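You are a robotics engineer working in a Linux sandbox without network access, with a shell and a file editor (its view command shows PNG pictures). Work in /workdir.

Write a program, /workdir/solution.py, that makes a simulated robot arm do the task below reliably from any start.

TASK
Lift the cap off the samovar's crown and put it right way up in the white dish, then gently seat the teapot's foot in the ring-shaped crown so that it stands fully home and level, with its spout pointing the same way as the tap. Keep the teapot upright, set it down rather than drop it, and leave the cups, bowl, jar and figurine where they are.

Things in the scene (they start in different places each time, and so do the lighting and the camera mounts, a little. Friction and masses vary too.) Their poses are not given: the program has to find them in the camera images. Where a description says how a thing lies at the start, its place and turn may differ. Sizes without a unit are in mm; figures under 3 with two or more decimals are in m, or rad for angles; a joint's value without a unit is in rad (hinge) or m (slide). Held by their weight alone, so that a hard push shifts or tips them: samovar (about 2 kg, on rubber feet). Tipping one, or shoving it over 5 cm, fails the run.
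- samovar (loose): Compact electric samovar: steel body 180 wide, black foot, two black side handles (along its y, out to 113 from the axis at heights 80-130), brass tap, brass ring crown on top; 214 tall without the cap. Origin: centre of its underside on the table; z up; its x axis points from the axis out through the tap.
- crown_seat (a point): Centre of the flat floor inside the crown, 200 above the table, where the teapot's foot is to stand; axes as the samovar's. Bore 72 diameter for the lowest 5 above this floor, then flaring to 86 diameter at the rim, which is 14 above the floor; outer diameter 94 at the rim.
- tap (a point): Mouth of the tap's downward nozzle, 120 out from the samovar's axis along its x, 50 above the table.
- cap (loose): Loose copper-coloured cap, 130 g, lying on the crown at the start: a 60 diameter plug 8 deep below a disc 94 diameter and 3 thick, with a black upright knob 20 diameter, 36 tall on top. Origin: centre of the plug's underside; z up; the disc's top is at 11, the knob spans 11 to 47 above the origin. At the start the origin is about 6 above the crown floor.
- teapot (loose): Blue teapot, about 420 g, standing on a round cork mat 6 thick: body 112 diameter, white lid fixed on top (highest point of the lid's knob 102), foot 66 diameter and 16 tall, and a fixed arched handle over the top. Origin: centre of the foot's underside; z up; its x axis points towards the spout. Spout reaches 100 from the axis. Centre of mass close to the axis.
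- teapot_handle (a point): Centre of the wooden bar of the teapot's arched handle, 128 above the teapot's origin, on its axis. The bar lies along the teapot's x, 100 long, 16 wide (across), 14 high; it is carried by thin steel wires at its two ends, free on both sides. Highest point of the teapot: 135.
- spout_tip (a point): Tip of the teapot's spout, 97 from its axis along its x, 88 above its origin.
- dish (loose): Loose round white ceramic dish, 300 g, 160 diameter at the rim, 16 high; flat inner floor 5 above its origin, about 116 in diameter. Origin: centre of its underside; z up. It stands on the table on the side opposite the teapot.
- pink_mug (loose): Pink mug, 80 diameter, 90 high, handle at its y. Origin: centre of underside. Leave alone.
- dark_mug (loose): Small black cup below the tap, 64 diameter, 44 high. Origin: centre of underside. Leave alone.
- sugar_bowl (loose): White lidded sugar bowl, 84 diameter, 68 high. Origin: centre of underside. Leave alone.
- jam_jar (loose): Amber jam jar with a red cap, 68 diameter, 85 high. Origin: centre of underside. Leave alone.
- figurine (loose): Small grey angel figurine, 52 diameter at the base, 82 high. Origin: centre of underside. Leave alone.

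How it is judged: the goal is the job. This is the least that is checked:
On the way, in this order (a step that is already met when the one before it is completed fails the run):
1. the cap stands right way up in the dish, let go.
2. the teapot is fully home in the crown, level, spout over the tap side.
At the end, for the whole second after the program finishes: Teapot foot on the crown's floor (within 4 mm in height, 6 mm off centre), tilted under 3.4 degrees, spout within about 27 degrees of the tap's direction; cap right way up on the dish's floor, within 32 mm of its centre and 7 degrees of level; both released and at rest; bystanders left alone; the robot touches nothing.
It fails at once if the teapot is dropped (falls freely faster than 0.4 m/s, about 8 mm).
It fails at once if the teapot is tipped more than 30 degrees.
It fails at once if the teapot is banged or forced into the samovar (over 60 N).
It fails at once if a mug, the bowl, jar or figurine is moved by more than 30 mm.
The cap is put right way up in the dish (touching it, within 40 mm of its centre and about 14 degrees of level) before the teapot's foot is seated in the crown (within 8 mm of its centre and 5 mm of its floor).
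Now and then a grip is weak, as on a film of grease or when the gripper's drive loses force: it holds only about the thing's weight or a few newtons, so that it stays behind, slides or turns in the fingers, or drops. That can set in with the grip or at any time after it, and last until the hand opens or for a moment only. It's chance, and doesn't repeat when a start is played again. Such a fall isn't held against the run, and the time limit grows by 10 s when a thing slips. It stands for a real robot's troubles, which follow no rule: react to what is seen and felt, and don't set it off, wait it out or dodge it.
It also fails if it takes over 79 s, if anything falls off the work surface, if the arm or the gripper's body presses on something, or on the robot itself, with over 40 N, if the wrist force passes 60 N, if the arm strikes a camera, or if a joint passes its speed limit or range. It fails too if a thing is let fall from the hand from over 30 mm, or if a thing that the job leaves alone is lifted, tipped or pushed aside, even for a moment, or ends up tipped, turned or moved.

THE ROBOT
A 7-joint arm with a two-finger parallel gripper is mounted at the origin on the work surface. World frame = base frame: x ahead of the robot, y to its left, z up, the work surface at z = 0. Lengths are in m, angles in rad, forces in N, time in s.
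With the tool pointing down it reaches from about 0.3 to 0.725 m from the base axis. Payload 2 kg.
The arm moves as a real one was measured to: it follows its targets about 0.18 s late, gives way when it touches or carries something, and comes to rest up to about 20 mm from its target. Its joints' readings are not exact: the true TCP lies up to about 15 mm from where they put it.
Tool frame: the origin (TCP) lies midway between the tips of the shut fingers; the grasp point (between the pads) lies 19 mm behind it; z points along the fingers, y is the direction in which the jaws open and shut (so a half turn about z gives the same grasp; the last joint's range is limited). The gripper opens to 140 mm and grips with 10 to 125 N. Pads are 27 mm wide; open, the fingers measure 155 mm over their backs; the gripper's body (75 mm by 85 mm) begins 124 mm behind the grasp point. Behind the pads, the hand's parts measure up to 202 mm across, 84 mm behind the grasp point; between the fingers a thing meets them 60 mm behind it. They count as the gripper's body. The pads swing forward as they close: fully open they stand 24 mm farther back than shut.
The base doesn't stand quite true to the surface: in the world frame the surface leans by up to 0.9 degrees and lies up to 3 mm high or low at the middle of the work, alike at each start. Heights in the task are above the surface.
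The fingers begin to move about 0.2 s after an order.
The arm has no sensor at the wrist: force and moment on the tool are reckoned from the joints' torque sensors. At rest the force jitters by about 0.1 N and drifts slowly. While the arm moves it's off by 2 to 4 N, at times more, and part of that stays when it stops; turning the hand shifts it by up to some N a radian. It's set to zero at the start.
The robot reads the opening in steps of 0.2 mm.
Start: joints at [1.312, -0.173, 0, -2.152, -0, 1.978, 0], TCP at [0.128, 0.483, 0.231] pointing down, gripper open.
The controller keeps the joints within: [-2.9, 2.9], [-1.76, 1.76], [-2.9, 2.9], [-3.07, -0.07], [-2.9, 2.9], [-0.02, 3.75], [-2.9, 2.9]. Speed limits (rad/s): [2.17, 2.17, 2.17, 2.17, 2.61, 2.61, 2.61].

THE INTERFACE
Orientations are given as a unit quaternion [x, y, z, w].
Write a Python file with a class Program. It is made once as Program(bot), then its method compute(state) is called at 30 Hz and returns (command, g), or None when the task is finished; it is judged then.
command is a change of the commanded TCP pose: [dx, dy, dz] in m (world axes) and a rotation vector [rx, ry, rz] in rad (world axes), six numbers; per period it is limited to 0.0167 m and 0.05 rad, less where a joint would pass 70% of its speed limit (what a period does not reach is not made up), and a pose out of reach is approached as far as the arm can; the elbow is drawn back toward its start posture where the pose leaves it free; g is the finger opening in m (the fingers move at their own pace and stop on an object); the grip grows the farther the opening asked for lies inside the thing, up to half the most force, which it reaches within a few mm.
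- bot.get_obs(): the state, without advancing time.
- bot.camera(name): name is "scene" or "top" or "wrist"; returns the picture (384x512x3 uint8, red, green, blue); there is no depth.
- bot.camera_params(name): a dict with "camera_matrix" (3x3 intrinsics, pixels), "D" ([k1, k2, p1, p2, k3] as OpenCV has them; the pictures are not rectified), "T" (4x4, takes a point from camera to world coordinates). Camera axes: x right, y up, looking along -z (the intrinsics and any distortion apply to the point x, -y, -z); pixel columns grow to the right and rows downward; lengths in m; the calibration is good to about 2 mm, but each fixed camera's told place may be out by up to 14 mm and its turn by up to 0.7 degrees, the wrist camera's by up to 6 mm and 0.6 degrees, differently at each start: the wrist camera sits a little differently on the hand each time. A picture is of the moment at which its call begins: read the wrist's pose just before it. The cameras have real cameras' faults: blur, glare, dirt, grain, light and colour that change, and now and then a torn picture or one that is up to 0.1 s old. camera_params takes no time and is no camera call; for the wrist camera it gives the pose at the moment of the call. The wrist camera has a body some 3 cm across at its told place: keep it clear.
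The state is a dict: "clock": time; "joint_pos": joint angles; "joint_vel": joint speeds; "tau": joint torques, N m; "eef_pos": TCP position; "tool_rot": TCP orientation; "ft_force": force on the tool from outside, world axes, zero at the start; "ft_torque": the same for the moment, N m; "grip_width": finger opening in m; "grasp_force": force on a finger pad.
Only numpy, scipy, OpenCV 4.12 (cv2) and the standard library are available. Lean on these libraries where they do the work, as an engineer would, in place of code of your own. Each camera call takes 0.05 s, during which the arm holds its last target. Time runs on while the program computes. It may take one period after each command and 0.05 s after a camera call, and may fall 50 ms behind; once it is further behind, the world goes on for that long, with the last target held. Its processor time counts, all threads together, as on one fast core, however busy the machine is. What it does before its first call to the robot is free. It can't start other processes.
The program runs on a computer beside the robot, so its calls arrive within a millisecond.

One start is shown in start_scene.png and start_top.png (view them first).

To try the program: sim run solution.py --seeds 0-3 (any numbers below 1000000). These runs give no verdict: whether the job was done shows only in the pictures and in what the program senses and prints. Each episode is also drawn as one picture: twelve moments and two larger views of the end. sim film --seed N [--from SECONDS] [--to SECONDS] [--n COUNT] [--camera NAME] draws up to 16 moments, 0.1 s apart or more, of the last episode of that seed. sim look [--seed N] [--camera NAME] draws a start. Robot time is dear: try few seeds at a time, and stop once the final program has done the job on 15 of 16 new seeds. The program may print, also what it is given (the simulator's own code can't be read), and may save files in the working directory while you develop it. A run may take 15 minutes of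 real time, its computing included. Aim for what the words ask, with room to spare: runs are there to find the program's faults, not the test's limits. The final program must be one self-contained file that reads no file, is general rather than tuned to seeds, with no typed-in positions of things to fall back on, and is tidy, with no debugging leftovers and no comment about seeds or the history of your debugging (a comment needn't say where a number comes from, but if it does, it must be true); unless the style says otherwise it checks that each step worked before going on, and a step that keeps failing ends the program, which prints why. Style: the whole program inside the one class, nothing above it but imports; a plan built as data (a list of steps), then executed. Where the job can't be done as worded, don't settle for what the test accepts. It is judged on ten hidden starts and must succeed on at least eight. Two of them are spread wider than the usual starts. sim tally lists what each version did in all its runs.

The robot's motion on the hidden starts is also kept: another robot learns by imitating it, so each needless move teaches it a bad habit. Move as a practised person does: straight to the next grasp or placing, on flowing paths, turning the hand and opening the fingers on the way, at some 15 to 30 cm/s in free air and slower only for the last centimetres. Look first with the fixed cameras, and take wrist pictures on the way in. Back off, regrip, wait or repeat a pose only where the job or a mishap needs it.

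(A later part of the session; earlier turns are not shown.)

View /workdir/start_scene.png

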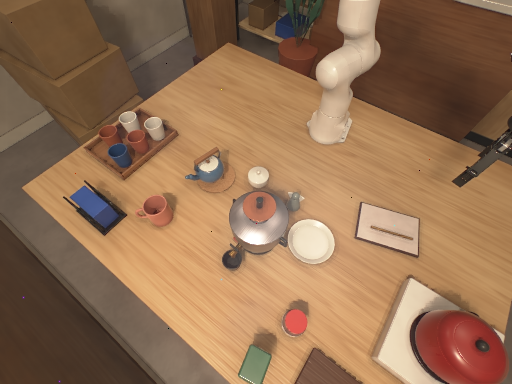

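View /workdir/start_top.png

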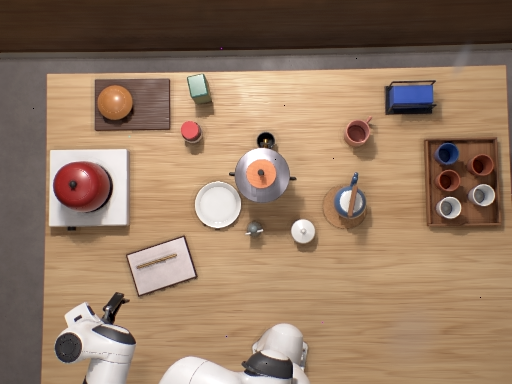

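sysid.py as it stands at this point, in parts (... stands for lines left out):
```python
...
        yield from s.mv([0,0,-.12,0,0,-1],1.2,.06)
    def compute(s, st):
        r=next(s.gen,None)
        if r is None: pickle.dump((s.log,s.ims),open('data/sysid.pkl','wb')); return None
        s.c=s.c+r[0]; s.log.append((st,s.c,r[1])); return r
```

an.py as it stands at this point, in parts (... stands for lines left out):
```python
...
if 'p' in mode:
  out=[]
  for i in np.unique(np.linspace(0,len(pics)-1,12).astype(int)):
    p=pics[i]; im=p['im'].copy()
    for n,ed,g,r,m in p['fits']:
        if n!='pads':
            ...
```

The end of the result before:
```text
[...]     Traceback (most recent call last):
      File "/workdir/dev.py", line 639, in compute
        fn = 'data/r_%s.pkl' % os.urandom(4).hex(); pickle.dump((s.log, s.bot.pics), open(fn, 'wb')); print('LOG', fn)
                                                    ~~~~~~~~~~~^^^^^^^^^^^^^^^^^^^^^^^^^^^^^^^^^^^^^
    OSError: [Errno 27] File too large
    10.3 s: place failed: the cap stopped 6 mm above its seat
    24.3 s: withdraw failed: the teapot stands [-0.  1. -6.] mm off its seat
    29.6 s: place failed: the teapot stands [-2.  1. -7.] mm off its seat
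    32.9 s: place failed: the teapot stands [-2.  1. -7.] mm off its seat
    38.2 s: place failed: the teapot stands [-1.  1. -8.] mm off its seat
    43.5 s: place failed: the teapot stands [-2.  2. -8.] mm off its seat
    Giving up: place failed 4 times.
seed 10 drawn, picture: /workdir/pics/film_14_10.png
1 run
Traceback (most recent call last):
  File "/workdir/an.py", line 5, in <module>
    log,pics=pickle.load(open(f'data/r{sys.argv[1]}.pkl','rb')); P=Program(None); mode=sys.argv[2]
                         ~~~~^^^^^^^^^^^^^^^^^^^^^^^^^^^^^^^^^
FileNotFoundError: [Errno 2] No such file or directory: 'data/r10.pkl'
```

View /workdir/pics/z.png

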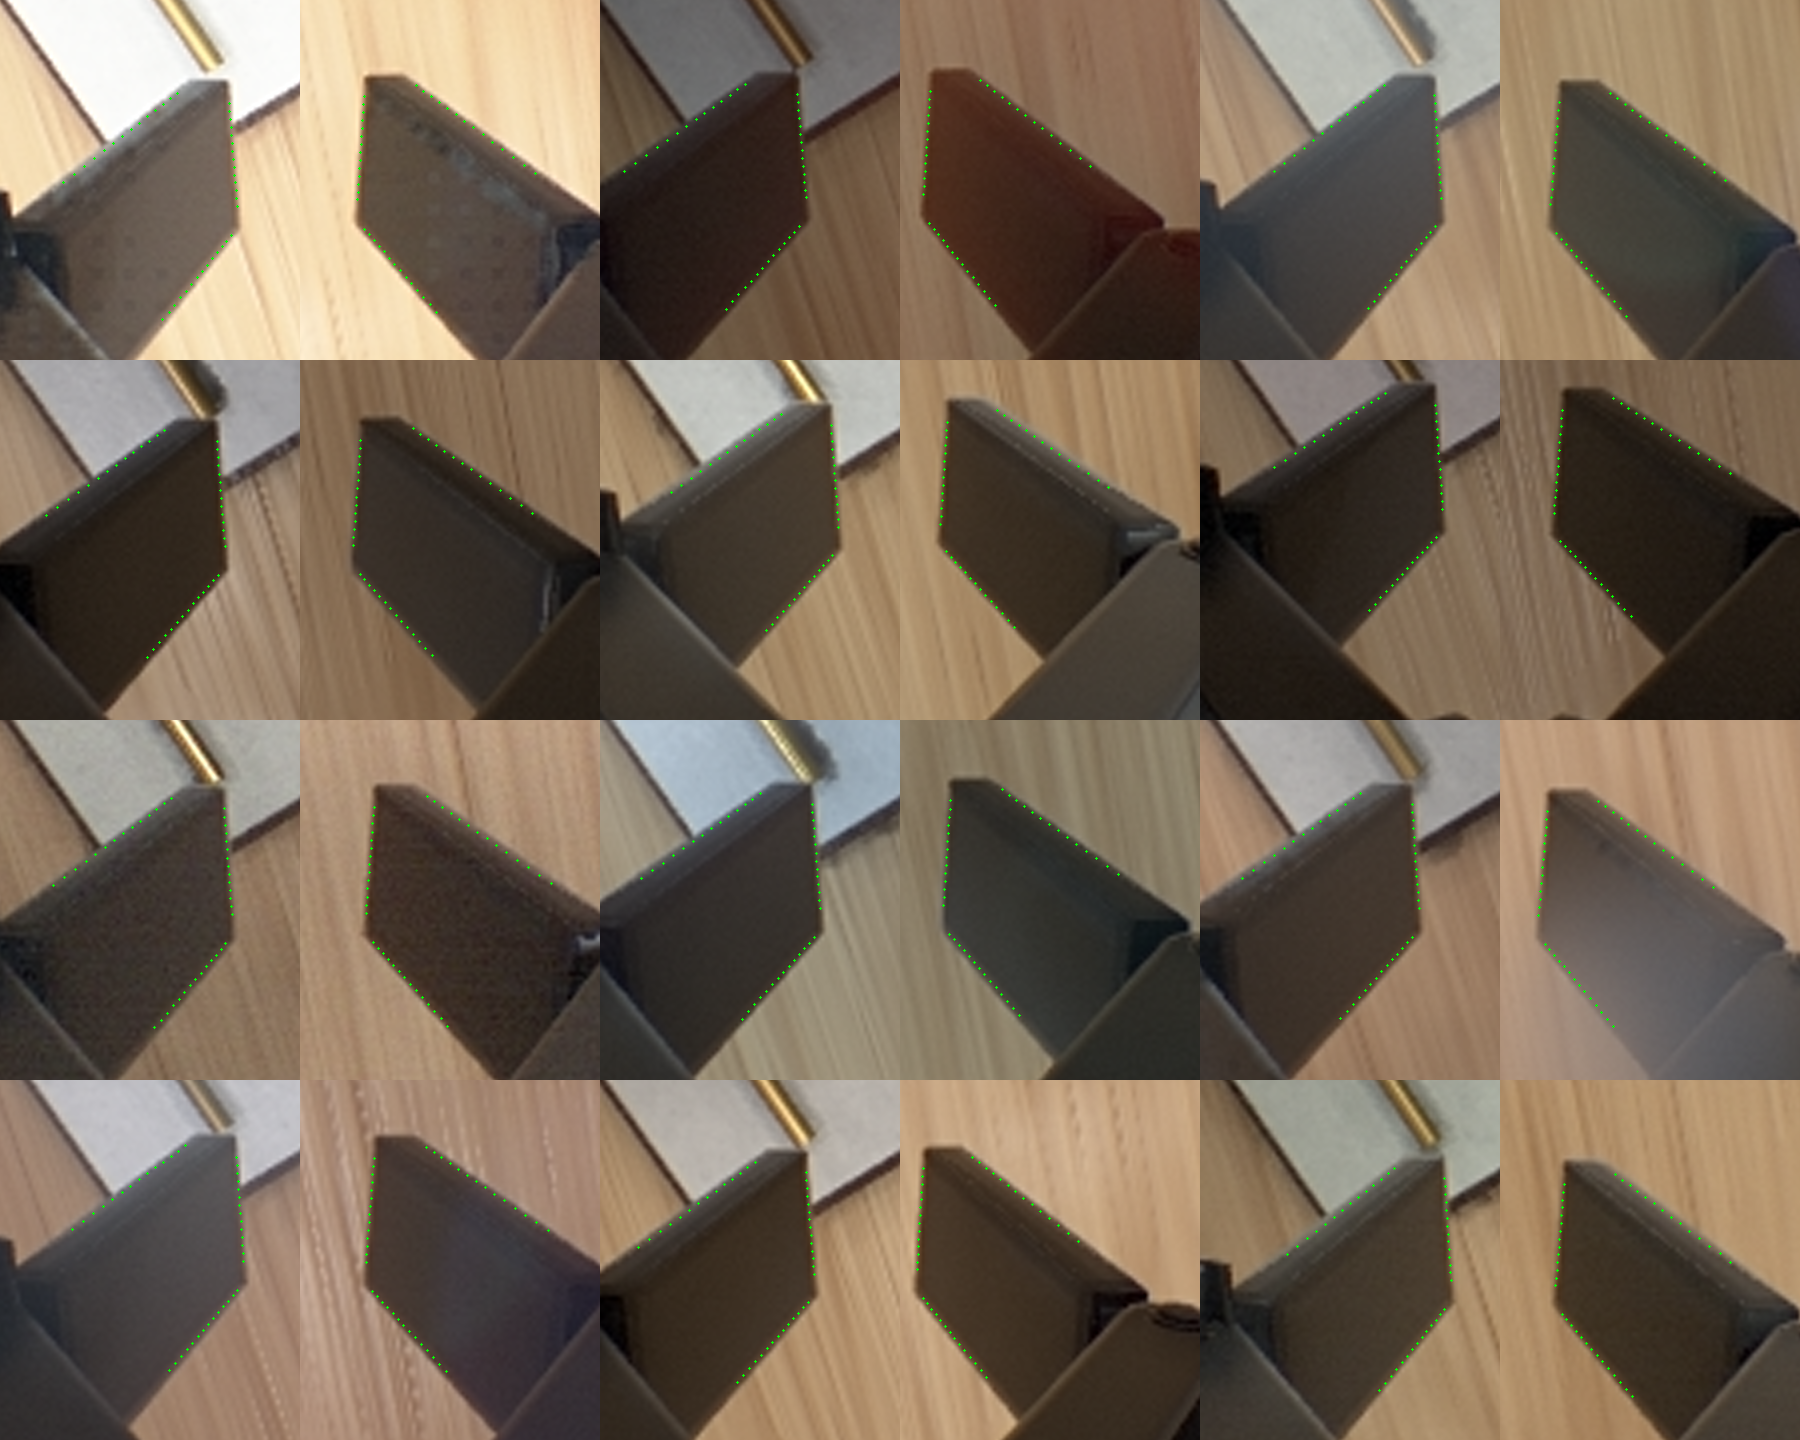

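```bash
cd /workdir; ls -la data/r_*; rm data/r_*; python3 - <<'E'
s=open('wrap.txt').read()
s=s.replace("        if r is None:\n","        if r is None:\n            for p in s.bot.pics: p['im'] = cv2.imencode('.jpg', p['im'], [cv2.IMWRITE_JPEG_QUALITY, 96, cv2.IMWRITE_JPEG_SAMPLING_FACTOR, cv2.IMWRITE_JPEG_SAMPLING_FACTOR_444])[1]\n")
open('wrap.txt','w').write(s)
s=open('an.py').read()
s=s.replace("im=p['im'].copy()","im=cv2.imdecode(p['im'],1)")
open('an.py','w').write(s)
E
sed -i 's/TRIES = 4/TRIES = 2/' solution.py; python3 go.py 10 && python3 an.py 10 lfp 0 25 6
```

View /workdir/pics/film_14_10.png

View /workdir/pics/z.png

```text
-rw-r--r-- 1 agent agent 67108864 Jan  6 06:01 data/r_04302558.pkl
seed 10: ran (34.53 s, 0.26 s of it while the program computed)
  peaks : {'wrist_N': 5.09, 'joint_speed': 0.4}
    20.9 s: withdraw failed: the teapot stands [ 1.  1. -7.] mm off its seat
    26.8 s: place failed: the teapot stands [ 1.  1. -7.] mm off its seat
    33.1 s: withdraw failed: the teapot stands [-2.  1. -8.] mm off its seat
    Giving up: withdraw failed 2 times.
seed 10 drawn, picture: /workdir/pics/film_15_10.png
1 run
 0.27 survey         [ 127.7  482.5  229.6] err [   0.0   -0.0    0.0] tilt [  -0.0   -0.2] F [  -0.0    0.0    0.2] g 55 140.0 0N q7 -0.00
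 0.52 pick           [ 127.7  482.5  229.6] err [  -0.0    0.0   -0.0] tilt [  -0.0   -0.2] F [  -0.0   -0.0    0.2] g 55 140.0 0N q7 0.00
 0.72 pick           [ 127.7  482.5  229.6] err [   0.0    0.0   -3.6] tilt [  -0.0   -0.2] F [   0.3   -0.0   -0.4] g 55 92.7 0N q7 -0.00
 0.92 pick           [ 128.8  484.0  237.2] err [  -1.3    4.2  -15.1] tilt [   0.0    0.1] F [  -2.3    1.0   -1.7] g 55 55.0 0N q7 0.00
 1.12 pick           [ 141.2  469.3  263.6] err [ -10.1   14.4  -13.8] tilt [  -0.2    0.1] F [  -3.0    2.3   -2.1] g 55 55.0 0N q7 -0.00
 1.32 pick           [ 179.0  432.2  293.1] err [  -9.1   20.4    1.0] tilt [  -0.3    0.2] F [  -1.6   -0.1    0.8] g 55 55.0 0N q7 -0.04
 1.52 pick           [ 221.8  385.3  308.0] err [  -4.8   18.7    8.3] tilt [  -0.2    0.4] F [  -0.3    1.3    1.1] g 55 55.0 0N q7 -0.09
 1.72 pick           [ 259.7  335.6  309.0] err [  -5.8   14.5    4.6] tilt [  -0.1    0.2] F [  -0.4    0.8   -0.4] g 55 55.0 0N q7 -0.15
 1.92 pick           [ 296.6  286.2  307.4] err [  -7.8   10.7    0.1] tilt [  -0.0    0.2] F [  -2.3    1.0   -1.0] g 55 55.0 0N q7 -0.21
 2.12 pick           [ 334.0  237.8  307.0] err [  -9.3    8.0   -2.0] tilt [   0.1    0.3] F [  -1.7    1.4   -0.9] g 55 55.0 0N q7 -0.28
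 2.32 pick           [ 366.0  188.3  304.5] err [ -16.3    4.1   -5.3] tilt [  -0.2    0.4] F [  -0.4    1.5   -1.3] g 55 55.0 0N q7 -0.35
 2.52 pick           [ 398.6  142.8  308.4] err [ -22.6    4.2   -1.4] tilt [  -0.1    1.1] F [  -1.9   -0.0    0.5] g 55 55.0 0N q7 -0.43
 2.77 pick           [ 449.6   87.4  310.4] err [ -20.3    5.8    2.1] tilt [   0.5    0.5] F [  -0.4    0.3   -0.2] g 55 55.0 0N q7 -0.52
 3.02 pick           [ 494.7   38.9  308.4] err [ -19.1   13.0   -0.7] tilt [   0.4   -0.4] F [  -1.1    0.5    0.8] g 55 55.0 0N q7 -0.62
 3.27 pick           [ 537.4   -8.1  305.7] err [ -12.9   10.2    2.0] tilt [   0.2   -0.1] F [   0.8    1.2    0.0] g 55 55.0 0N q7 -0.73
 3.57 pick           [ 574.0  -45.2  286.5] err [  -3.4    5.0    4.8] tilt [  -0.1   -0.5] F [   0.6    1.3    0.5] g 55 55.0 0N q7 -0.80
 3.82 pick           [ 586.5  -55.4  261.7] err [   5.9   -1.7    7.6] tilt [  -0.5   -1.2] F [   0.9    0.5    0.9] g 55 55.0 0N q7 -0.81
 4.07 pick           [ 588.9  -55.3  241.6] err [   8.1   -1.8    5.8] tilt [  -0.5   -1.3] F [  -0.1    0.8   -0.1] g 55 55.0 0N q7 -0.81
 4.32 pick           [ 587.0  -55.1  227.5] err [   6.1   -2.1    0.5] tilt [  -0.6   -1.1] F [   0.0    2.2    1.3] g 55 55.0 0N q7 -0.81
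 4.57 pick           [ 585.4  -53.7  221.1] err [   4.7   -1.3   -3.9] tilt [  -0.7   -0.8] F [  -0.6   -0.4    1.0] g 55 55.0 0N q7 -0.81
 4.77 pick           [ 583.5  -51.4  222.2] err [   3.0    0.4   -2.8] tilt [  -0.5   -0.4] F [  -1.6    0.8   -1.4] g 39 55.0 0N q7 -0.81
 4.97 pick           [ 581.5  -50.0  225.1] err [   0.9    1.7    0.1] tilt [  -0.3   -0.0] F [  -0.3    1.5   -1.1] g 15 43.6 0N q7 -0.81
 5.17 pick           [ 580.4  -49.7  226.3] err [  -0.1    2.0    1.2] tilt [  -0.1    0.3] F [  -1.1    2.2    1.2] g 0 19.7 6N q7 -0.81
 5.42 place          [ 580.4  -49.5  226.9] err [  -0.2    2.2    1.8] tilt [   0.0    0.5] F [  -0.3    1.1   -0.0] g 0 17.0 62N q7 -0.81
 5.67 place          [ 580.5  -49.4  227.5] err [  -0.1    2.3   -4.1] tilt [   0.1    0.6] F [  -1.3    1.5   -1.8] g 0 17.0 62N q7 -0.82
 5.92 place          [ 580.7  -44.4  238.1] err [   2.3    0.1  -15.0] tilt [   0.7    0.9] F [   1.6    0.7   -2.7] g 0 17.0 62N q7 -0.82
 6.17 place          [ 571.9  -16.5  263.0] err [   4.5   -6.8   -6.5] tilt [   0.8    1.4] F [  -0.6   -0.5   -0.9] g 0 17.0 62N q7 -0.78
 6.47 place          [ 556.2   48.4  280.4] err [   8.4   -3.3    6.7] tilt [   0.6    1.1] F [   0.9   -1.9    2.0] g 0 17.0 62N q7 -0.64
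 6.72 place          [ 532.4  104.0  273.4] err [   2.0   -3.4    5.3] tilt [  -0.5    0.7] F [   1.4    0.5   -0.6] g 0 17.0 62N q7 -0.52
 6.97 place          [ 511.2  154.4  257.6] err [  -2.7   -6.4    5.9] tilt [  -0.9    0.3] F [   0.8    2.0   -1.9] g 0 17.0 62N q7 -0.40
 7.22 place          [ 494.9  199.6  231.8] err [  -5.3   -7.2   10.9] tilt [  -0.4    0.2] F [   0.3    1.1   -0.5] g 0 17.0 62N q7 -0.30
 7.47 place          [ 485.0  233.6  192.2] err [  -6.3   -4.8   11.7] tilt [  -0.1    0.1] F [  -0.3    1.8    0.2] g 0 17.0 62N q7 -0.21
 7.77 place          [ 483.5  255.5  129.3] err [  -2.7   -3.4    6.2] tilt [  -0.1   -0.1] F [  -0.2    1.1   -1.0] g 0 17.0 62N q7 -0.15
 8.02 place          [ 484.7  261.7   87.8] err [  -1.2   -2.7    1.6] tilt [  -0.3   -0.2] F [   0.1    1.0   -1.1] g 0 17.0 62N q7 -0.13
 8.27 place          [ 485.3  265.6   66.5] err [  -0.2   -0.9    0.8] tilt [  -0.3   -0.2] F [   1.6    1.9   -0.6] g 0 17.0 62N q7 -0.12
 8.52 place          [ 484.6  268.6   54.9] err [  -0.2    0.8    1.3] tilt [  -0.2   -0.1] F [  -0.9    0.7   -0.6] g 0 17.0 62N q7 -0.11
 8.77 place          [ 483.8  269.7   46.0] err [  -0.5    1.2    0.5] tilt [  -0.2   -0.1] F [  -2.0    1.2   -0.2] g 0 17.0 62N q7 -0.10
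 9.07 place          [ 483.9  269.1   38.6] err [  -0.1    0.3   -0.4] tilt [  -0.1   -0.0] F [   1.1   -0.9    0.9] g 0 17.0 62N q7 -0.10
 9.32 place          [ 483.9  269.1   33.6] err [   0.1    0.1    0.4] tilt [  -0.1   -0.0] F [   0.1    0.0   -2.6] g 0 17.0 62N q7 -0.10
 9.57 place/release  [ 483.7  269.2   27.8] err [   0.0    0.0    0.5] tilt [  -0.0   -0.0] F [  -2.3   -0.6    5.4] g 55 17.0 63N q7 -0.10
 9.77 place/release  [ 484.5  269.5   27.9] err [   0.8    0.3    1.6] tilt [   0.1   -0.0] F [  -1.3    1.5    0.4] g 55 17.0 62N q7 -0.10
10.02 pick           [ 484.6  269.2   27.8] err [   0.9    0.1    0.5] tilt [   0.1   -0.1] F [  -1.8    1.8   -0.0] g 55 55.0 0N q7 -0.10
10.22 pick           [ 484.7  269.1   27.8] err [   1.0   -0.1   -0.1] tilt [   0.1   -0.1] F [  -1.7    1.9   -0.4] g 55 55.0 0N q7 -0.10
10.42 pick           [ 485.5  269.5   29.4] err [   1.8    0.4   -9.2] tilt [   0.3   -0.0] F [  -1.9    1.9   -2.1] g 55 55.0 0N q7 -0.10
10.62 pick           [ 487.7  269.1   51.4] err [   4.2    1.8  -20.8] tilt [   0.7   -0.0] F [  -0.7    0.9   -1.7] g 55 55.0 0N q7 -0.10
10.82 pick           [ 487.5  259.7  104.9] err [   5.8    5.6  -20.7] tilt [   0.8   -0.5] F [  -0.1    1.7   -0.9] g 55 55.0 0N q7 -0.10
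11.02 pick           [ 482.7  235.5  164.8] err [   5.2   11.8  -11.2] tilt [   1.0   -0.7] F [  -0.1    1.7   -0.5] g 55 55.0 0N q7 -0.12
11.22 pick           [ 477.2  192.9  211.0] err [   5.9   13.9   -3.5] tilt [   0.8   -0.7] F [  -0.2    2.6   -1.3] g 55 55.0 0N q7 -0.19
11.42 pick           [ 471.7  140.2  240.8] err [   7.7   14.2   -0.2] tilt [   0.4   -0.1] F [   0.3    2.0   -0.0] g 55 55.0 0N q7 -0.29
11.62 pick           [ 462.0   82.5  256.9] err [   5.7   13.3   -1.2] tilt [   0.0    0.3] F [   0.4    0.9    1.6] g 55 55.0 0N q7 -0.39
11.82 pick           [ 450.8   22.3  266.6] err [   2.5   11.6   -1.9] tilt [   0.0    0.3] F [   0.2    1.8    0.4] g 55 55.0 0N q7 -0.49
12.02 pick           [ 440.3  -37.8  272.8] err [   0.2   10.6   -1.4] tilt [   0.2    0.2] F [  -0.3    1.8    1.5] g 55 55.0 0N q7 -0.60
12.22 pick           [ 430.2  -97.5  274.1] err [  -1.8   10.3   -1.8] tilt [   0.3    0.3] F [   1.5    0.2    0.2] g 55 55.0 0N q7 -0.71
12.52 pick           [ 410.0 -175.2  270.5] err [ -13.4   17.4    0.1] tilt [   0.3    0.9] F [  -1.0    4.8   -0.5] g 55 55.0 0N q7 -0.88
12.77 pick           [ 406.6 -253.0  258.2] err [ -13.6   14.1    9.0] tilt [   0.7    0.1] F [   1.0    0.5    0.7] g 55 55.0 0N q7 -1.02
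13.02 pick           [ 409.7 -300.9  220.0] err [  -6.7   10.3   13.5] tilt [   0.1   -0.5] F [   1.1    0.5   -0.5] g 55 55.0 0N q7 -1.11
13.27 pick           [ 413.7 -327.3  174.1] err [  -0.6    1.6   14.1] tilt [  -0.7   -0.6] F [   0.3    0.8   -0.8] g 55 55.0 0N q7 -1.17
13.52 pick           [ 415.3 -335.1  138.2] err [   1.3   -5.9    6.7] tilt [  -1.2   -0.6] F [   0.3    2.2    1.4] g 55 55.0 0N q7 -1.20
13.82 pick           [ 414.7 -330.4  118.6] err [   1.1   -3.7    1.7] tilt [  -1.1   -0.4] F [   0.7   -0.4    2.0] g 55 55.0 0N q7 -1.20
14.07 pick           [ 414.0 -325.9  110.7] err [   0.8   -2.4    0.2] tilt [  -0.8   -0.3] F [  -0.0    0.4    1.6] g 55 55.0 0N q7 -1.20
14.32 pick           [ 413.7 -323.7  107.0] err [   0.5   -1.2   -1.9] tilt [  -0.7   -0.2] F [  -1.1    3.0   -0.0] g 47 55.0 0N q7 -1.20
14.52 pick           [ 414.0 -323.3  106.6] err [   0.8   -1.2   -2.7] tilt [  -0.7   -0.2] F [  -0.9    1.6    0.4] g 23 51.6 0N q7 -1.21
14.72 pick           [ 414.2 -323.3  106.5] err [   1.0   -1.2   -2.9] tilt [  -0.7   -0.2] F [  -1.0    2.2   -0.0] g 0 27.7 0N q7 -1.21
14.92 place          [ 414.1 -322.9  106.9] err [   1.0   -0.9   -2.5] tilt [  -0.5   -0.1] F [  -0.4    1.4   -1.8] g 0 14.2 61N q7 -1.21
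15.17 place          [ 413.9 -323.0  107.0] err [   0.8   -1.0   -3.5] tilt [  -0.5   -0.1] F [   0.3    1.6   -3.5] g 0 14.2 61N q7 -1.21
15.47 place          [ 415.5 -322.5  113.5] err [   2.3   -0.6  -13.0] tilt [   0.1   -0.1] F [   0.8    0.2   -6.2] g 0 14.2 61N q7 -1.21
15.72 place          [ 414.6 -315.4  146.9] err [   0.3    4.6  -20.1] tilt [   0.6    0.6] F [   0.2    0.6   -6.0] g 0 14.2 61N q7 -1.21
15.97 place          [ 419.3 -308.5  205.9] err [  -0.5    2.5  -17.6] tilt [   1.2    1.2] F [  -0.8    0.9   -3.8] g 0 14.2 61N q7 -1.17
16.22 place          [ 429.7 -293.3  263.2] err [  -2.3   -2.2  -13.8] tilt [   1.4    1.1] F [   1.3    0.0   -2.7] g 0 14.2 61N q7 -1.03
16.47 place          [ 446.6 -266.9  310.0] err [  -3.7   -5.4   -7.1] tilt [   1.1    0.8] F [   0.5    1.5   -3.3] g 0 14.2 61N q7 -0.85
16.77 place          [ 472.7 -218.2  350.7] err [  -8.2   -5.2    2.0] tilt [   1.0    0.2] F [  -1.2    0.2   -1.7] g 0 14.2 61N q7 -0.59
17.02 place          [ 503.5 -170.4  363.8] err [  -8.9   -6.8    3.1] tilt [   0.7   -0.1] F [   0.4    0.9   -2.3] g 0 14.2 61N q7 -0.36
17.27 place          [ 536.9 -122.9  361.9] err [  -6.8   -8.2    0.9] tilt [   0.4    0.1] F [   1.0    1.7   -2.7] g 0 14.2 61N q7 -0.14
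17.52 place          [ 563.4  -84.7  355.3] err [  -3.7   -5.8    0.2] tilt [   0.1    0.2] F [   1.5    3.1   -2.3] g 0 14.2 61N q7 0.04
17.77 place          [ 577.7  -63.6  347.4] err [  -1.3   -2.1    1.1] tilt [  -0.4    0.2] F [   1.7    1.8   -4.7] g 0 14.2 61N q7 0.15
18.07 place          [ 581.2  -57.8  335.9] err [  -3.1    0.0    3.3] tilt [  -1.2    0.2] F [   0.2    1.8   -2.6] g 0 14.2 61N q7 0.20
18.32 place          [ 587.6  -58.2  328.7] err [   2.0   -0.2    4.8] tilt [  -1.0    0.3] F [   1.1    1.4   -2.8] g 0 14.2 61N q7 0.21
18.52 place          [ 589.6  -58.2  322.4] err [   4.0   -0.1    3.0] tilt [  -0.8    0.2] F [   1.3    0.7   -3.3] g 0 14.2 61N q7 0.22
18.72 place          [ 590.1  -58.3  317.5] err [   4.6   -0.2   -1.8] tilt [  -0.8    0.2] F [   0.1   -0.1   -3.1] g 0 14.2 61N q7 0.22
19.02 place          [ 589.7  -58.6  311.4] err [   4.7   -0.7   -1.7] tilt [  -0.6    0.1] F [   1.2    0.4   -1.4] g 0 14.2 61N q7 0.22
19.27 place          [ 586.3  -57.9  306.5] err [   1.5   -0.4    0.3] tilt [  -0.5   -0.1] F [   1.7    2.1   -1.0] g 0 14.2 61N q7 0.22
19.52 place/release  [ 585.5  -57.2  303.0] err [   0.7    0.1    3.4] tilt [  -0.3   -0.1] F [   1.4    1.0   -1.0] g 55 14.2 61N q7 0.22
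19.72 place/release  [ 585.2  -57.1  302.8] err [   0.3    0.2    2.7] tilt [  -0.2   -0.2] F [   1.6    0.4    0.0] g 55 20.1 0N q7 0.22
19.97 withdraw       [ 585.8  -58.6  304.9] err [   1.0   -1.3    4.2] tilt [   0.1   -0.3] F [   0.4    1.6    0.3] g 55 55.0 0N q7 0.22
20.17 withdraw       [ 585.9  -58.6  306.8] err [   1.1   -1.3    0.4] tilt [   0.3   -0.3] F [   1.7    1.3   -0.5] g 55 55.0 0N q7 0.22
20.37 withdraw       [ 586.0  -58.2  324.6] err [   1.2   -0.9  -10.7] tilt [   0.8   -0.4] F [   3.1    0.2   -2.2] g 55 55.0 0N q7 0.22
20.57 withdraw       [ 582.4  -57.6  361.6] err [  -2.5   -0.3   -6.6] tilt [   1.0   -0.4] F [   1.5    2.5    1.0] g 55 55.0 0N q7 0.22
20.77 withdraw       [ 579.5  -57.6  386.7] err [  -5.4   -0.3    6.0] tilt [   1.3   -0.5] F [   1.3    1.4   -1.2] g 55 55.0 0N q7 0.22
21.12 find_again     [ 584.1  -58.0  383.4] err [  -0.7   -0.7    2.7] tilt [   0.8   -0.4] F [   0.7    1.7    1.1] g 55 55.0 0N q7 0.22
21.37 pick           [ 585.8  -58.1  380.2] err [   0.9   -0.8   -0.4] tilt [   0.5   -0.3] F [   1.4    1.0   -0.1] g 55 55.0 0N q7 0.22
21.62 pick           [ 585.3  -58.0  380.9] err [   0.6   -0.7    0.2] tilt [   0.4   -0.3] F [   1.3    1.1    0.6] g 55 55.0 0N q7 0.22
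21.87 pick           [ 585.4  -58.0  379.5] err [   1.8   -0.7    5.4] tilt [   0.2   -0.3] F [   1.5    1.3    1.0] g 55 55.0 0N q7 0.22
22.17 pick           [ 584.6  -57.9  355.8] err [   1.6   -0.6    8.8] tilt [  -0.7   -0.2] F [   1.9    0.2    0.7] g 55 55.0 0N q7 0.22
22.42 pick           [ 587.0  -58.1  327.7] err [   4.1   -0.8    1.5] tilt [  -1.0   -0.2] F [   2.9    1.0    0.1] g 55 55.0 0N q7 0.22
22.67 pick           [ 586.2  -58.2  312.0] err [   3.3   -0.9   -2.3] tilt [  -1.0   -0.3] F [   1.7    1.8   -0.6] g 55 55.0 0N q7 0.22
22.92 pick           [ 582.9  -58.0  307.5] err [   0.0   -0.8   -1.4] tilt [  -0.7   -0.3] F [   0.8    1.5    1.6] g 55 55.0 0N q7 0.22
23.12 pick           [ 581.4  -57.9  307.6] err [  -1.5   -0.7   -0.8] tilt [  -0.5   -0.4] F [   1.4    2.0    0.6] g 31 55.0 0N q7 0.22
23.32 pick           [ 581.3  -57.9  308.4] err [  -1.6   -0.7   -0.1] tilt [  -0.4   -0.4] F [   1.6    1.5   -0.3] g 7 35.6 0N q7 0.22
23.52 place          [ 582.2  -57.2  308.8] err [  -0.7    0.1    0.3] tilt [  -0.2   -0.4] F [   0.7    1.2   -1.2] g 0 13.8 61N q7 0.22
23.77 place          [ 582.1  -56.7  308.5] err [  -0.8    0.6   -0.3] tilt [  -0.2   -0.4] F [   2.5    1.9   -1.2] g 0 15.2 21N q7 0.22
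24.02 place          [ 582.1  -56.6  309.6] err [  -0.7    0.7   -7.8] tilt [  -0.1   -0.4] F [   1.4    1.4   -1.7] g 0 15.4 17N q7 0.22
24.27 place          [ 583.1  -57.0  322.3] err [   0.4    0.1  -11.7] tilt [   0.6   -0.5] F [   2.2    1.6   -0.6] g 0 15.4 12N q7 0.22
24.57 place          [ 582.2  -57.0  336.2] err [   0.3   -0.8   -1.8] tilt [   0.9   -0.5] F [   2.3    1.8   -1.7] g 0 14.7 17N q7 0.22
24.82 place          [ 582.2  -56.8  336.2] err [   0.2   -0.8    2.7] tilt [   0.9   -0.5] F [   2.3    1.9   -0.8] g 0 14.7 17N q7 0.22
 0.27 pads     [   3.5    3.9    1.2   -0.3] m 0.94 n  84 tool [-493.7    2.4  229.9] 
 2.65 cap      [ 579.5  -53.0  212.6  -18.0] m 0.62 n  72 tool [ -32.5  226.0   95.6] 
 2.65 samovar  [ 583.1  -53.4   12.3  -18.0] m 0.62 n  91 tool [ -33.9  230.8  295.9] 
 2.87 cap      [ 580.2  -53.5  213.1  -18.0] m 0.87 n  72 tool [ -15.1  165.0   97.3] 
 2.87 samovar  [ 583.2  -53.8   12.3  -18.0] m 0.81 n  74 tool [ -13.9  165.6  298.1] 
 3.08 cap      [ 580.4  -53.9  212.4  -18.0] m 0.91 n  53 tool [  -4.8  108.5   96.5] 
 3.08 samovar  [ 582.8  -54.1   10.4  -18.0] m 0.83 n  70 tool [  -3.2  108.7  298.6] 
 3.30 cap      [ 581.1  -54.2  208.1  -18.0] m 0.94 n  51 tool [   0.6   56.0   96.7] 
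 3.30 samovar  [ 582.6  -54.3    8.6  -18.0] m 0.84 n  79 tool [   1.4   56.4  296.3] 
 3.52 cap      [ 581.0  -53.5  206.0  -18.0] m 0.94 n  63 tool [   1.0   16.5   85.3] 
 3.52 samovar  [ 582.4  -54.1    6.7  -18.0] m 0.87 n  75 tool [   2.8   17.1  284.6] 
 3.73 cap      [ 580.7  -52.7  205.9  -18.0] m 0.93 n  56 tool [   0.1   -3.0   63.2] 
 3.73 samovar  [ 582.3  -53.5    6.4  -18.0] m 0.88 n  71 tool [   4.2   -2.9  262.7] 
 3.95 cap      [ 581.0  -52.2  203.2  -18.0] m 0.93 n  55 tool [  -2.8   -8.6   47.3] 
 3.95 samovar  [ 582.5  -53.0    3.7  -18.0] m 0.90 n  69 tool [   2.3   -9.3  246.7] 
 4.17 cap      [ 580.5  -51.7  206.0  -18.0] m 0.93 n  52 tool [  -2.8   -7.8   29.4] 
 4.17 samovar  [ 582.1  -52.6    6.4  -18.0] m 0.88 n  65 tool [   2.2   -8.0  229.0] 
 4.38 cap      [ 580.5  -51.5  206.5  -18.0] m 0.92 n  50 tool [  -2.1   -6.6   18.4] 
 4.38 samovar  [ 582.2  -52.4    6.2  -18.0] m 0.88 n  63 tool [   2.8   -6.1  218.7] 
 5.33 cap      [ 579.7  -50.5  205.4   40.2] m 0.92 n  36 tool [  -1.3    0.5   21.4] H
 5.33 dish     [ 484.2  264.4   -8.8 -180.0] m 0.95 n  35 tool [ 128.0 -300.5  237.9] 
 5.55 cap      [ 579.7  -50.5  205.5   40.2] m 0.92 n  36 tool [  -1.3    0.5   21.6] H
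 5.55 dish     [ 484.2  265.2   -9.9 -180.0] m 0.95 n  55 tool [ 128.1 -300.9  239.8] 
 5.77 cap      [ 580.2  -49.9  207.0   40.3] m 0.92 n  36 tool [  -1.4    0.5   22.1] H
 5.77 dish     [ 484.4  265.1   -9.9 -180.0] m 0.95 n  58 tool [ 126.7 -300.5  242.2] 
 5.98 cap      [ 579.2  -41.1  220.7   41.0] m 0.88 n  36 tool [  -1.2    0.6   23.3] H
 5.98 dish     [ 484.8  264.0   -8.8 -180.0] m 0.95 n  59 tool [ 122.6 -290.2  257.3] 
 6.20 cap      [ 570.1  -11.5  242.0   41.7] m 0.78 n  36 tool [  -1.1    0.5   24.0] H
 6.20 dish     [ 485.6  262.2   -6.9 -180.0] m 0.94 n  59 tool [ 111.1 -257.7  278.4] 
 6.42 cap      [ 559.0   35.8  256.4   41.1] m 0.80 n  36 tool [  -1.3    0.5   23.4] H
 6.42 dish     [ 486.4  261.3   -4.9 -180.0] m 0.94 n  61 tool [  86.6 -215.1  288.4] 
 6.63 cap      [ 540.8   85.1  256.0   40.5] m 0.82 n  37 tool [  -1.5    0.5   21.1] H
 6.63 dish     [ 486.5  261.5   -3.7 -180.0] m 0.94 n  55 tool [  69.1 -166.1  283.4] 
 6.85 cap      [ 518.5  129.3  246.3   39.7] m 0.85 n  37 tool [  -1.3    0.7   20.1] H
 6.85 dish     [ 486.2  262.5   -4.2 -180.0] m 0.94 n  44 tool [  61.2 -118.0  272.2] 
 7.07 cap      [ 503.8  171.8  228.6   39.0] m 0.89 n  36 tool [  -1.2    0.7   20.2] H
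 7.07 dish     [ 486.1  263.2   -2.7 -180.0] m 0.94 n  40 tool [  44.6  -78.6  252.1] 
 7.28 cap      [ 490.5  208.2  203.2   38.3] m 0.88 n  36 tool [  -1.3    0.7   20.2] H
 7.28 dish     [ 486.3  262.6   13.4 -180.0] m 0.94 n  40 tool [  29.7  -43.4  210.2] 
 7.50 cap      [ 483.8  235.6  166.1   37.7] m 0.89 n  36 tool [  -1.3    0.7   19.8] H
 7.50 dish     [ 485.2  264.8    0.6 -180.0] m 0.95 n  46 tool [  17.7  -21.2  185.3] 
 7.72 cap      [ 482.5  252.1  119.0   37.1] m 0.91 n  36 tool [  -1.2    0.5   20.6] H
 7.72 dish     [ 484.5  266.0    1.7 -180.0] m 0.95 n  53 tool [   9.1   -9.5  137.9] 
 7.93 cap      [ 483.3  258.8   79.1   36.6] m 0.92 n  36 tool [  -1.3    0.6   20.0] H
 7.93 dish     [ 483.7  267.0    2.1 -180.0] m 0.95 n  56 tool [   4.5   -5.8   97.0] 
 8.15 cap      [ 484.2  262.6   54.1   36.3] m 0.92 n  36 tool [  -1.2    0.4   20.5] H
 8.15 dish     [ 483.3  267.6    2.6 -180.0] m 0.95 n  56 tool [   1.4   -4.2   72.0] 
 8.37 cap      [ 484.2  265.9   40.6   36.1] m 0.92 n  36 tool [  -1.2    0.3   20.7] H
 8.37 dish     [ 482.8  268.0    1.2 -180.0] m 0.95 n  55 tool [  -0.9   -2.2   60.1] 
 8.58 cap      [ 483.4  268.1   31.6   36.0] m 0.92 n  36 tool [  -1.3    0.3   20.8] H
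 8.58 dish     [ 482.8  268.1    2.9 -180.0] m 0.95 n  54 tool [  -1.6   -0.1   49.6] 
 8.80 cap      [ 482.8  268.6   24.1   36.0] m 0.92 n  36 tool [  -1.3    0.3   20.9] H
 8.80 dish     [ 482.6  268.3    2.7 -180.0] m 0.95 n  53 tool [  -1.5    0.5   42.3] 
 9.02 cap      [ 482.9  268.1   18.8   36.0] m 0.91 n  36 tool [  -1.3    0.3   20.8] H
 9.02 dish     [ 482.6  268.3    2.0 -180.0] m 0.95 n  53 tool [  -1.4   -0.0   37.6] 
 9.23 cap      [ 482.9  268.0   14.6   36.0] m 0.91 n  36 tool [  -1.4    0.3   20.8] H
 9.23 dish     [ 482.5  268.5    2.6 -180.0] m 0.95 n  53 tool [  -1.4   -0.4   32.7] 
 9.45 cap      [ 482.7  268.1    9.8   36.0] m 0.91 n  36 tool [  -1.4    0.3   20.7] H
 9.45 dish     [ 482.3  268.6    2.2 -180.0] m 0.95 n  52 tool [  -1.4   -0.4   28.3] 
 9.90 cap      [ 483.5  267.6    9.3   36.0] m 0.89 n  49 tool [  -2.0    0.8   18.5] 
 9.90 dish     [ 482.3  268.7    2.8 -180.0] m 0.95 n  51 tool [  -2.3   -0.9   25.0] 
12.25 teapot   [ 410.3 -340.9    3.3   32.6] m 0.53 n 161 tool [-146.3  185.0  269.0] 
12.47 teapot   [ 413.6 -332.8   -5.4   30.7] m 0.52 n 161 tool [ -96.2  145.9  273.8] 
12.68 teapot   [ 414.1 -330.6  -11.9   30.6] m 0.64 n 161 tool [ -54.9   90.5  276.4] 
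12.90 teapot   [ 414.2 -327.9  -13.2   30.2] m 0.76 n 153 tool [ -17.8   40.4  254.5] 
13.12 teapot   [ 414.1 -328.8  -12.1   30.9] m 0.69 n 154 tool [  -3.3   14.2  213.5] 
13.33 teapot   [ 413.1 -323.1   -2.5   31.0] m 0.73 n 142 tool [   6.2   -7.9  166.0] 
13.55 teapot   [ 413.2 -322.6   -0.2   30.1] m 0.71 n 133 tool [   7.8  -11.4  134.9] 
13.77 teapot   [ 413.2 -322.2    0.3   30.7] m 0.72 n 125 tool [   6.0   -8.3  120.1] 
13.98 teapot   [ 413.1 -321.5    0.4   31.5] m 0.72 n 120 tool [   3.9   -5.1  112.5] 
14.20 teapot   [ 413.1 -322.0    2.7   31.7] m 0.71 n 120 tool [   2.2   -2.1  105.4] 
14.98 teapot   [ 414.3 -323.8    6.2   30.1] m 0.73 n  83 tool [   0.5    1.2  100.7] H
15.20 teapot   [ 414.1 -323.9    6.5   30.1] m 0.74 n  82 tool [   0.4    1.2  100.5] H
15.42 teapot   [ 415.4 -324.0   10.3   29.7] m 0.73 n  81 tool [  -0.1    0.8  100.4] H
15.63 teapot   [ 415.7 -318.8   30.4   29.8] m 0.71 n  81 tool [  -0.5    1.1  101.1] H
15.85 teapot   [ 418.5 -311.8   72.5   31.6] m 0.72 n  81 tool [  -0.7    0.7  104.2] H
16.07 teapot   [ 424.8 -303.2  126.2   28.6] m 0.70 n  78 tool [  -1.2    0.6  103.1] H
16.28 teapot   [ 434.7 -287.2  173.3   23.0] m 0.73 n  82 tool [  -1.8    0.8  103.0] H
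16.50 teapot   [ 449.6 -262.6  212.3   17.0] m 0.75 n  82 tool [  -1.8    0.7  102.9] H
16.72 teapot   [ 467.7 -227.3  244.7   10.8] m 0.75 n  81 tool [  -1.8    0.1  100.8] H
16.72 samovar  [ 582.6  -59.6    6.4  -18.0] m 0.88 n  29 tool [ 137.1 -143.5  342.1] 
16.93 teapot   [ 492.1 -186.7  260.6    4.1] m 0.73 n  81 tool [  -1.8   -0.1  101.1] H
16.93 samovar  [ 583.0  -59.8    6.3  -18.0] m 0.87 n  33 tool [  94.6 -120.2  356.5] 
17.15 teapot   [ 520.8 -145.3  262.6   -1.9] m 0.73 n  83 tool [  -1.4    0.1  101.3] H
17.15 samovar  [ 583.3  -59.2    6.3  -18.0] m 0.82 n  36 tool [  56.0  -88.1  358.0] 
17.37 teapot   [ 547.7 -105.7  259.2   -6.9] m 0.73 n  84 tool [  -1.2    0.1  100.2] H
17.37 samovar  [ 582.9  -58.5    6.3  -18.0] m 0.82 n  39 tool [  26.7  -50.3  353.3] 
17.58 teapot   [ 567.2  -77.0  252.9  -10.9] m 0.69 n  84 tool [  -1.4   -0.1  100.5] H
17.58 samovar  [ 582.6  -58.1    6.4  -18.1] m 0.85 n  47 tool [  10.0  -21.1  347.1] 
17.80 teapot   [ 576.8  -61.1  245.5  -13.9] m 0.66 n  83 tool [  -1.1   -0.4  100.7] H
17.80 samovar  [ 583.0  -56.7    6.4  -18.1] m 0.84 n  51 tool [   5.8   -6.0  339.8] 
18.02 teapot   [ 576.9  -57.2  238.5  -16.9] m 0.68 n  84 tool [  -1.3    0.1   99.0] H
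18.02 samovar  [ 582.0  -57.3    6.4  -18.1] m 0.86 n  53 tool [   8.7   -1.8  331.0] 
18.23 teapot   [ 582.6  -57.7  233.0  -18.0] m 0.68 n  83 tool [  -1.0    0.3   98.1] H
18.23 samovar  [ 582.2  -57.4    6.4  -18.1] m 0.84 n  56 tool [   3.0   -0.2  324.7] 
18.75 teapot   [ 587.5  -57.8  219.9  -18.2] m 0.68 n  82 tool [  -1.4    0.2   97.1] H
18.75 samovar  [ 582.4  -57.0    6.5  -18.1] m 0.84 n  58 tool [  -3.5    0.7  310.6] 
18.97 teapot   [ 587.3  -58.2  215.1  -18.5] m 0.68 n  82 tool [  -1.6    0.3   97.5] H
18.97 samovar  [ 582.4  -57.0    6.5  -18.1] m 0.84 n  59 tool [  -4.2    0.1  306.2] 
19.18 teapot   [ 584.2  -57.8  211.3  -18.8] m 0.67 n  82 tool [  -1.5    0.2   97.1] H
19.18 samovar  [ 581.8  -56.6    6.5  -18.1] m 0.83 n  60 tool [  -2.0   -0.9  302.0] 
19.40 teapot   [ 582.7  -57.1  205.7  -18.8] m 0.68 n  82 tool [  -1.7    0.2   97.4] H
19.40 samovar  [ 582.2  -56.5    6.6  -18.2] m 0.85 n  61 tool [  -0.6   -1.0  296.6] 
19.82 teapot   [ 582.8  -55.3  201.0  -17.3] m 0.62 n 117 tool [  -3.6   -1.9  102.5] 
19.82 samovar  [ 582.2  -56.5    6.5  -18.2] m 0.84 n  62 tool [  -3.8   -1.3  297.0] 
20.80 teapot   [ 583.2  -57.5  199.3  -17.6] m 0.67 n 148 tool [  -1.2   -1.4  188.9] 
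20.80 samovar  [ 582.3  -58.4    6.5  -18.2] m 0.85 n  64 tool [  -6.6   -0.4  381.6] 
20.85 teapot   [ 583.3  -57.6  199.0  -17.7] m 0.67 n 149 tool [  -1.4   -1.3  190.2] 
20.85 samovar  [ 582.3  -58.5    6.5  -18.2] m 0.84 n  64 tool [  -6.7   -0.3  382.7] 
20.90 teapot   [ 583.2  -57.6  199.5  -17.7] m 0.68 n 150 tool [  -1.8   -1.2  189.6] 
20.90 samovar  [ 582.4  -58.4    6.5  -18.2] m 0.84 n  64 tool [  -6.7   -0.3  382.5] 
21.28 teapot   [ 583.0  -57.3  199.3  -17.5] m 0.67 n 149 tool [  -4.6   -0.4  181.3] 
21.47 teapot   [ 582.9  -57.3  199.4  -17.5] m 0.66 n 149 tool [  -4.5   -0.4  180.8] 
21.68 teapot   [ 582.8  -57.3  199.5  -17.6] m 0.67 n 149 tool [  -3.9   -0.5  181.4] 
21.90 teapot   [ 582.4  -57.2  198.6  -17.6] m 0.67 n 149 tool [  -3.5   -0.7  180.0] 
22.12 teapot   [ 582.8  -56.9  199.6  -17.6] m 0.67 n 139 tool [   0.5   -1.9  162.0] 
22.33 teapot   [ 582.8  -56.2  200.4  -17.3] m 0.68 n 136 tool [  -1.9   -1.8  135.7] 
22.55 teapot   [ 582.6  -55.7  200.5  -17.3] m 0.66 n 131 tool [  -3.1   -2.1  117.2] 
22.77 teapot   [ 582.7  -55.4  200.4  -17.2] m 0.64 n 123 tool [  -1.4   -3.0  108.9] 
23.65 teapot   [ 581.8  -57.2  205.6  -18.4] m 0.67 n  83 tool [  -0.0   -0.5  103.1] H
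23.65 samovar  [ 582.3  -56.7    6.6  -18.2] m 0.85 n  63 tool [   0.6   -2.5  302.1] 
23.87 teapot   [ 581.7  -57.1  205.6  -19.0] m 0.68 n  83 tool [   0.0    0.0  103.0] H
23.87 samovar  [ 582.3  -56.7    6.7  -18.3] m 0.85 n  63 tool [   0.8   -1.9  301.9] 
24.08 teapot   [ 581.9  -57.2  205.9  -18.7] m 0.66 n  81 tool [  -0.5   -0.1  105.2] H
24.08 samovar  [ 582.4  -56.8    6.7  -18.3] m 0.84 n  61 tool [  -0.8   -1.9  304.5] 
24.30 teapot   [ 582.0  -57.5  206.0  -18.9] m 0.66 n  81 tool [  -2.5    0.2  118.7] H
24.30 samovar  [ 582.4  -57.2    6.6  -18.2] m 0.84 n  57 tool [  -5.1   -1.0  318.1] 
24.52 teapot   [ 582.0  -57.8  205.9  -18.7] m 0.66 n  81 tool [  -2.2    0.3  129.9] H
24.52 samovar  [ 582.0  -57.0    6.6  -18.3] m 0.83 n  56 tool [  -5.8   -1.1  329.1] 
24.73 teapot   [ 581.9  -57.7  205.7  -18.9] m 0.67 n  88 tool [  -2.2    0.4  130.5] H
24.73 samovar  [ 582.3  -57.3    6.7  -18.3] m 0.84 n  60 tool [  -5.3   -0.9  329.5] 
24.95 teapot   [ 581.7  -57.7  205.7  -19.0] m 0.69 n  92 tool [  -2.2    0.5  130.6] H
24.95 samovar  [ 582.4  -57.3    6.7  -18.3] m 0.85 n  65 tool [  -4.9   -0.6  329.5]
```

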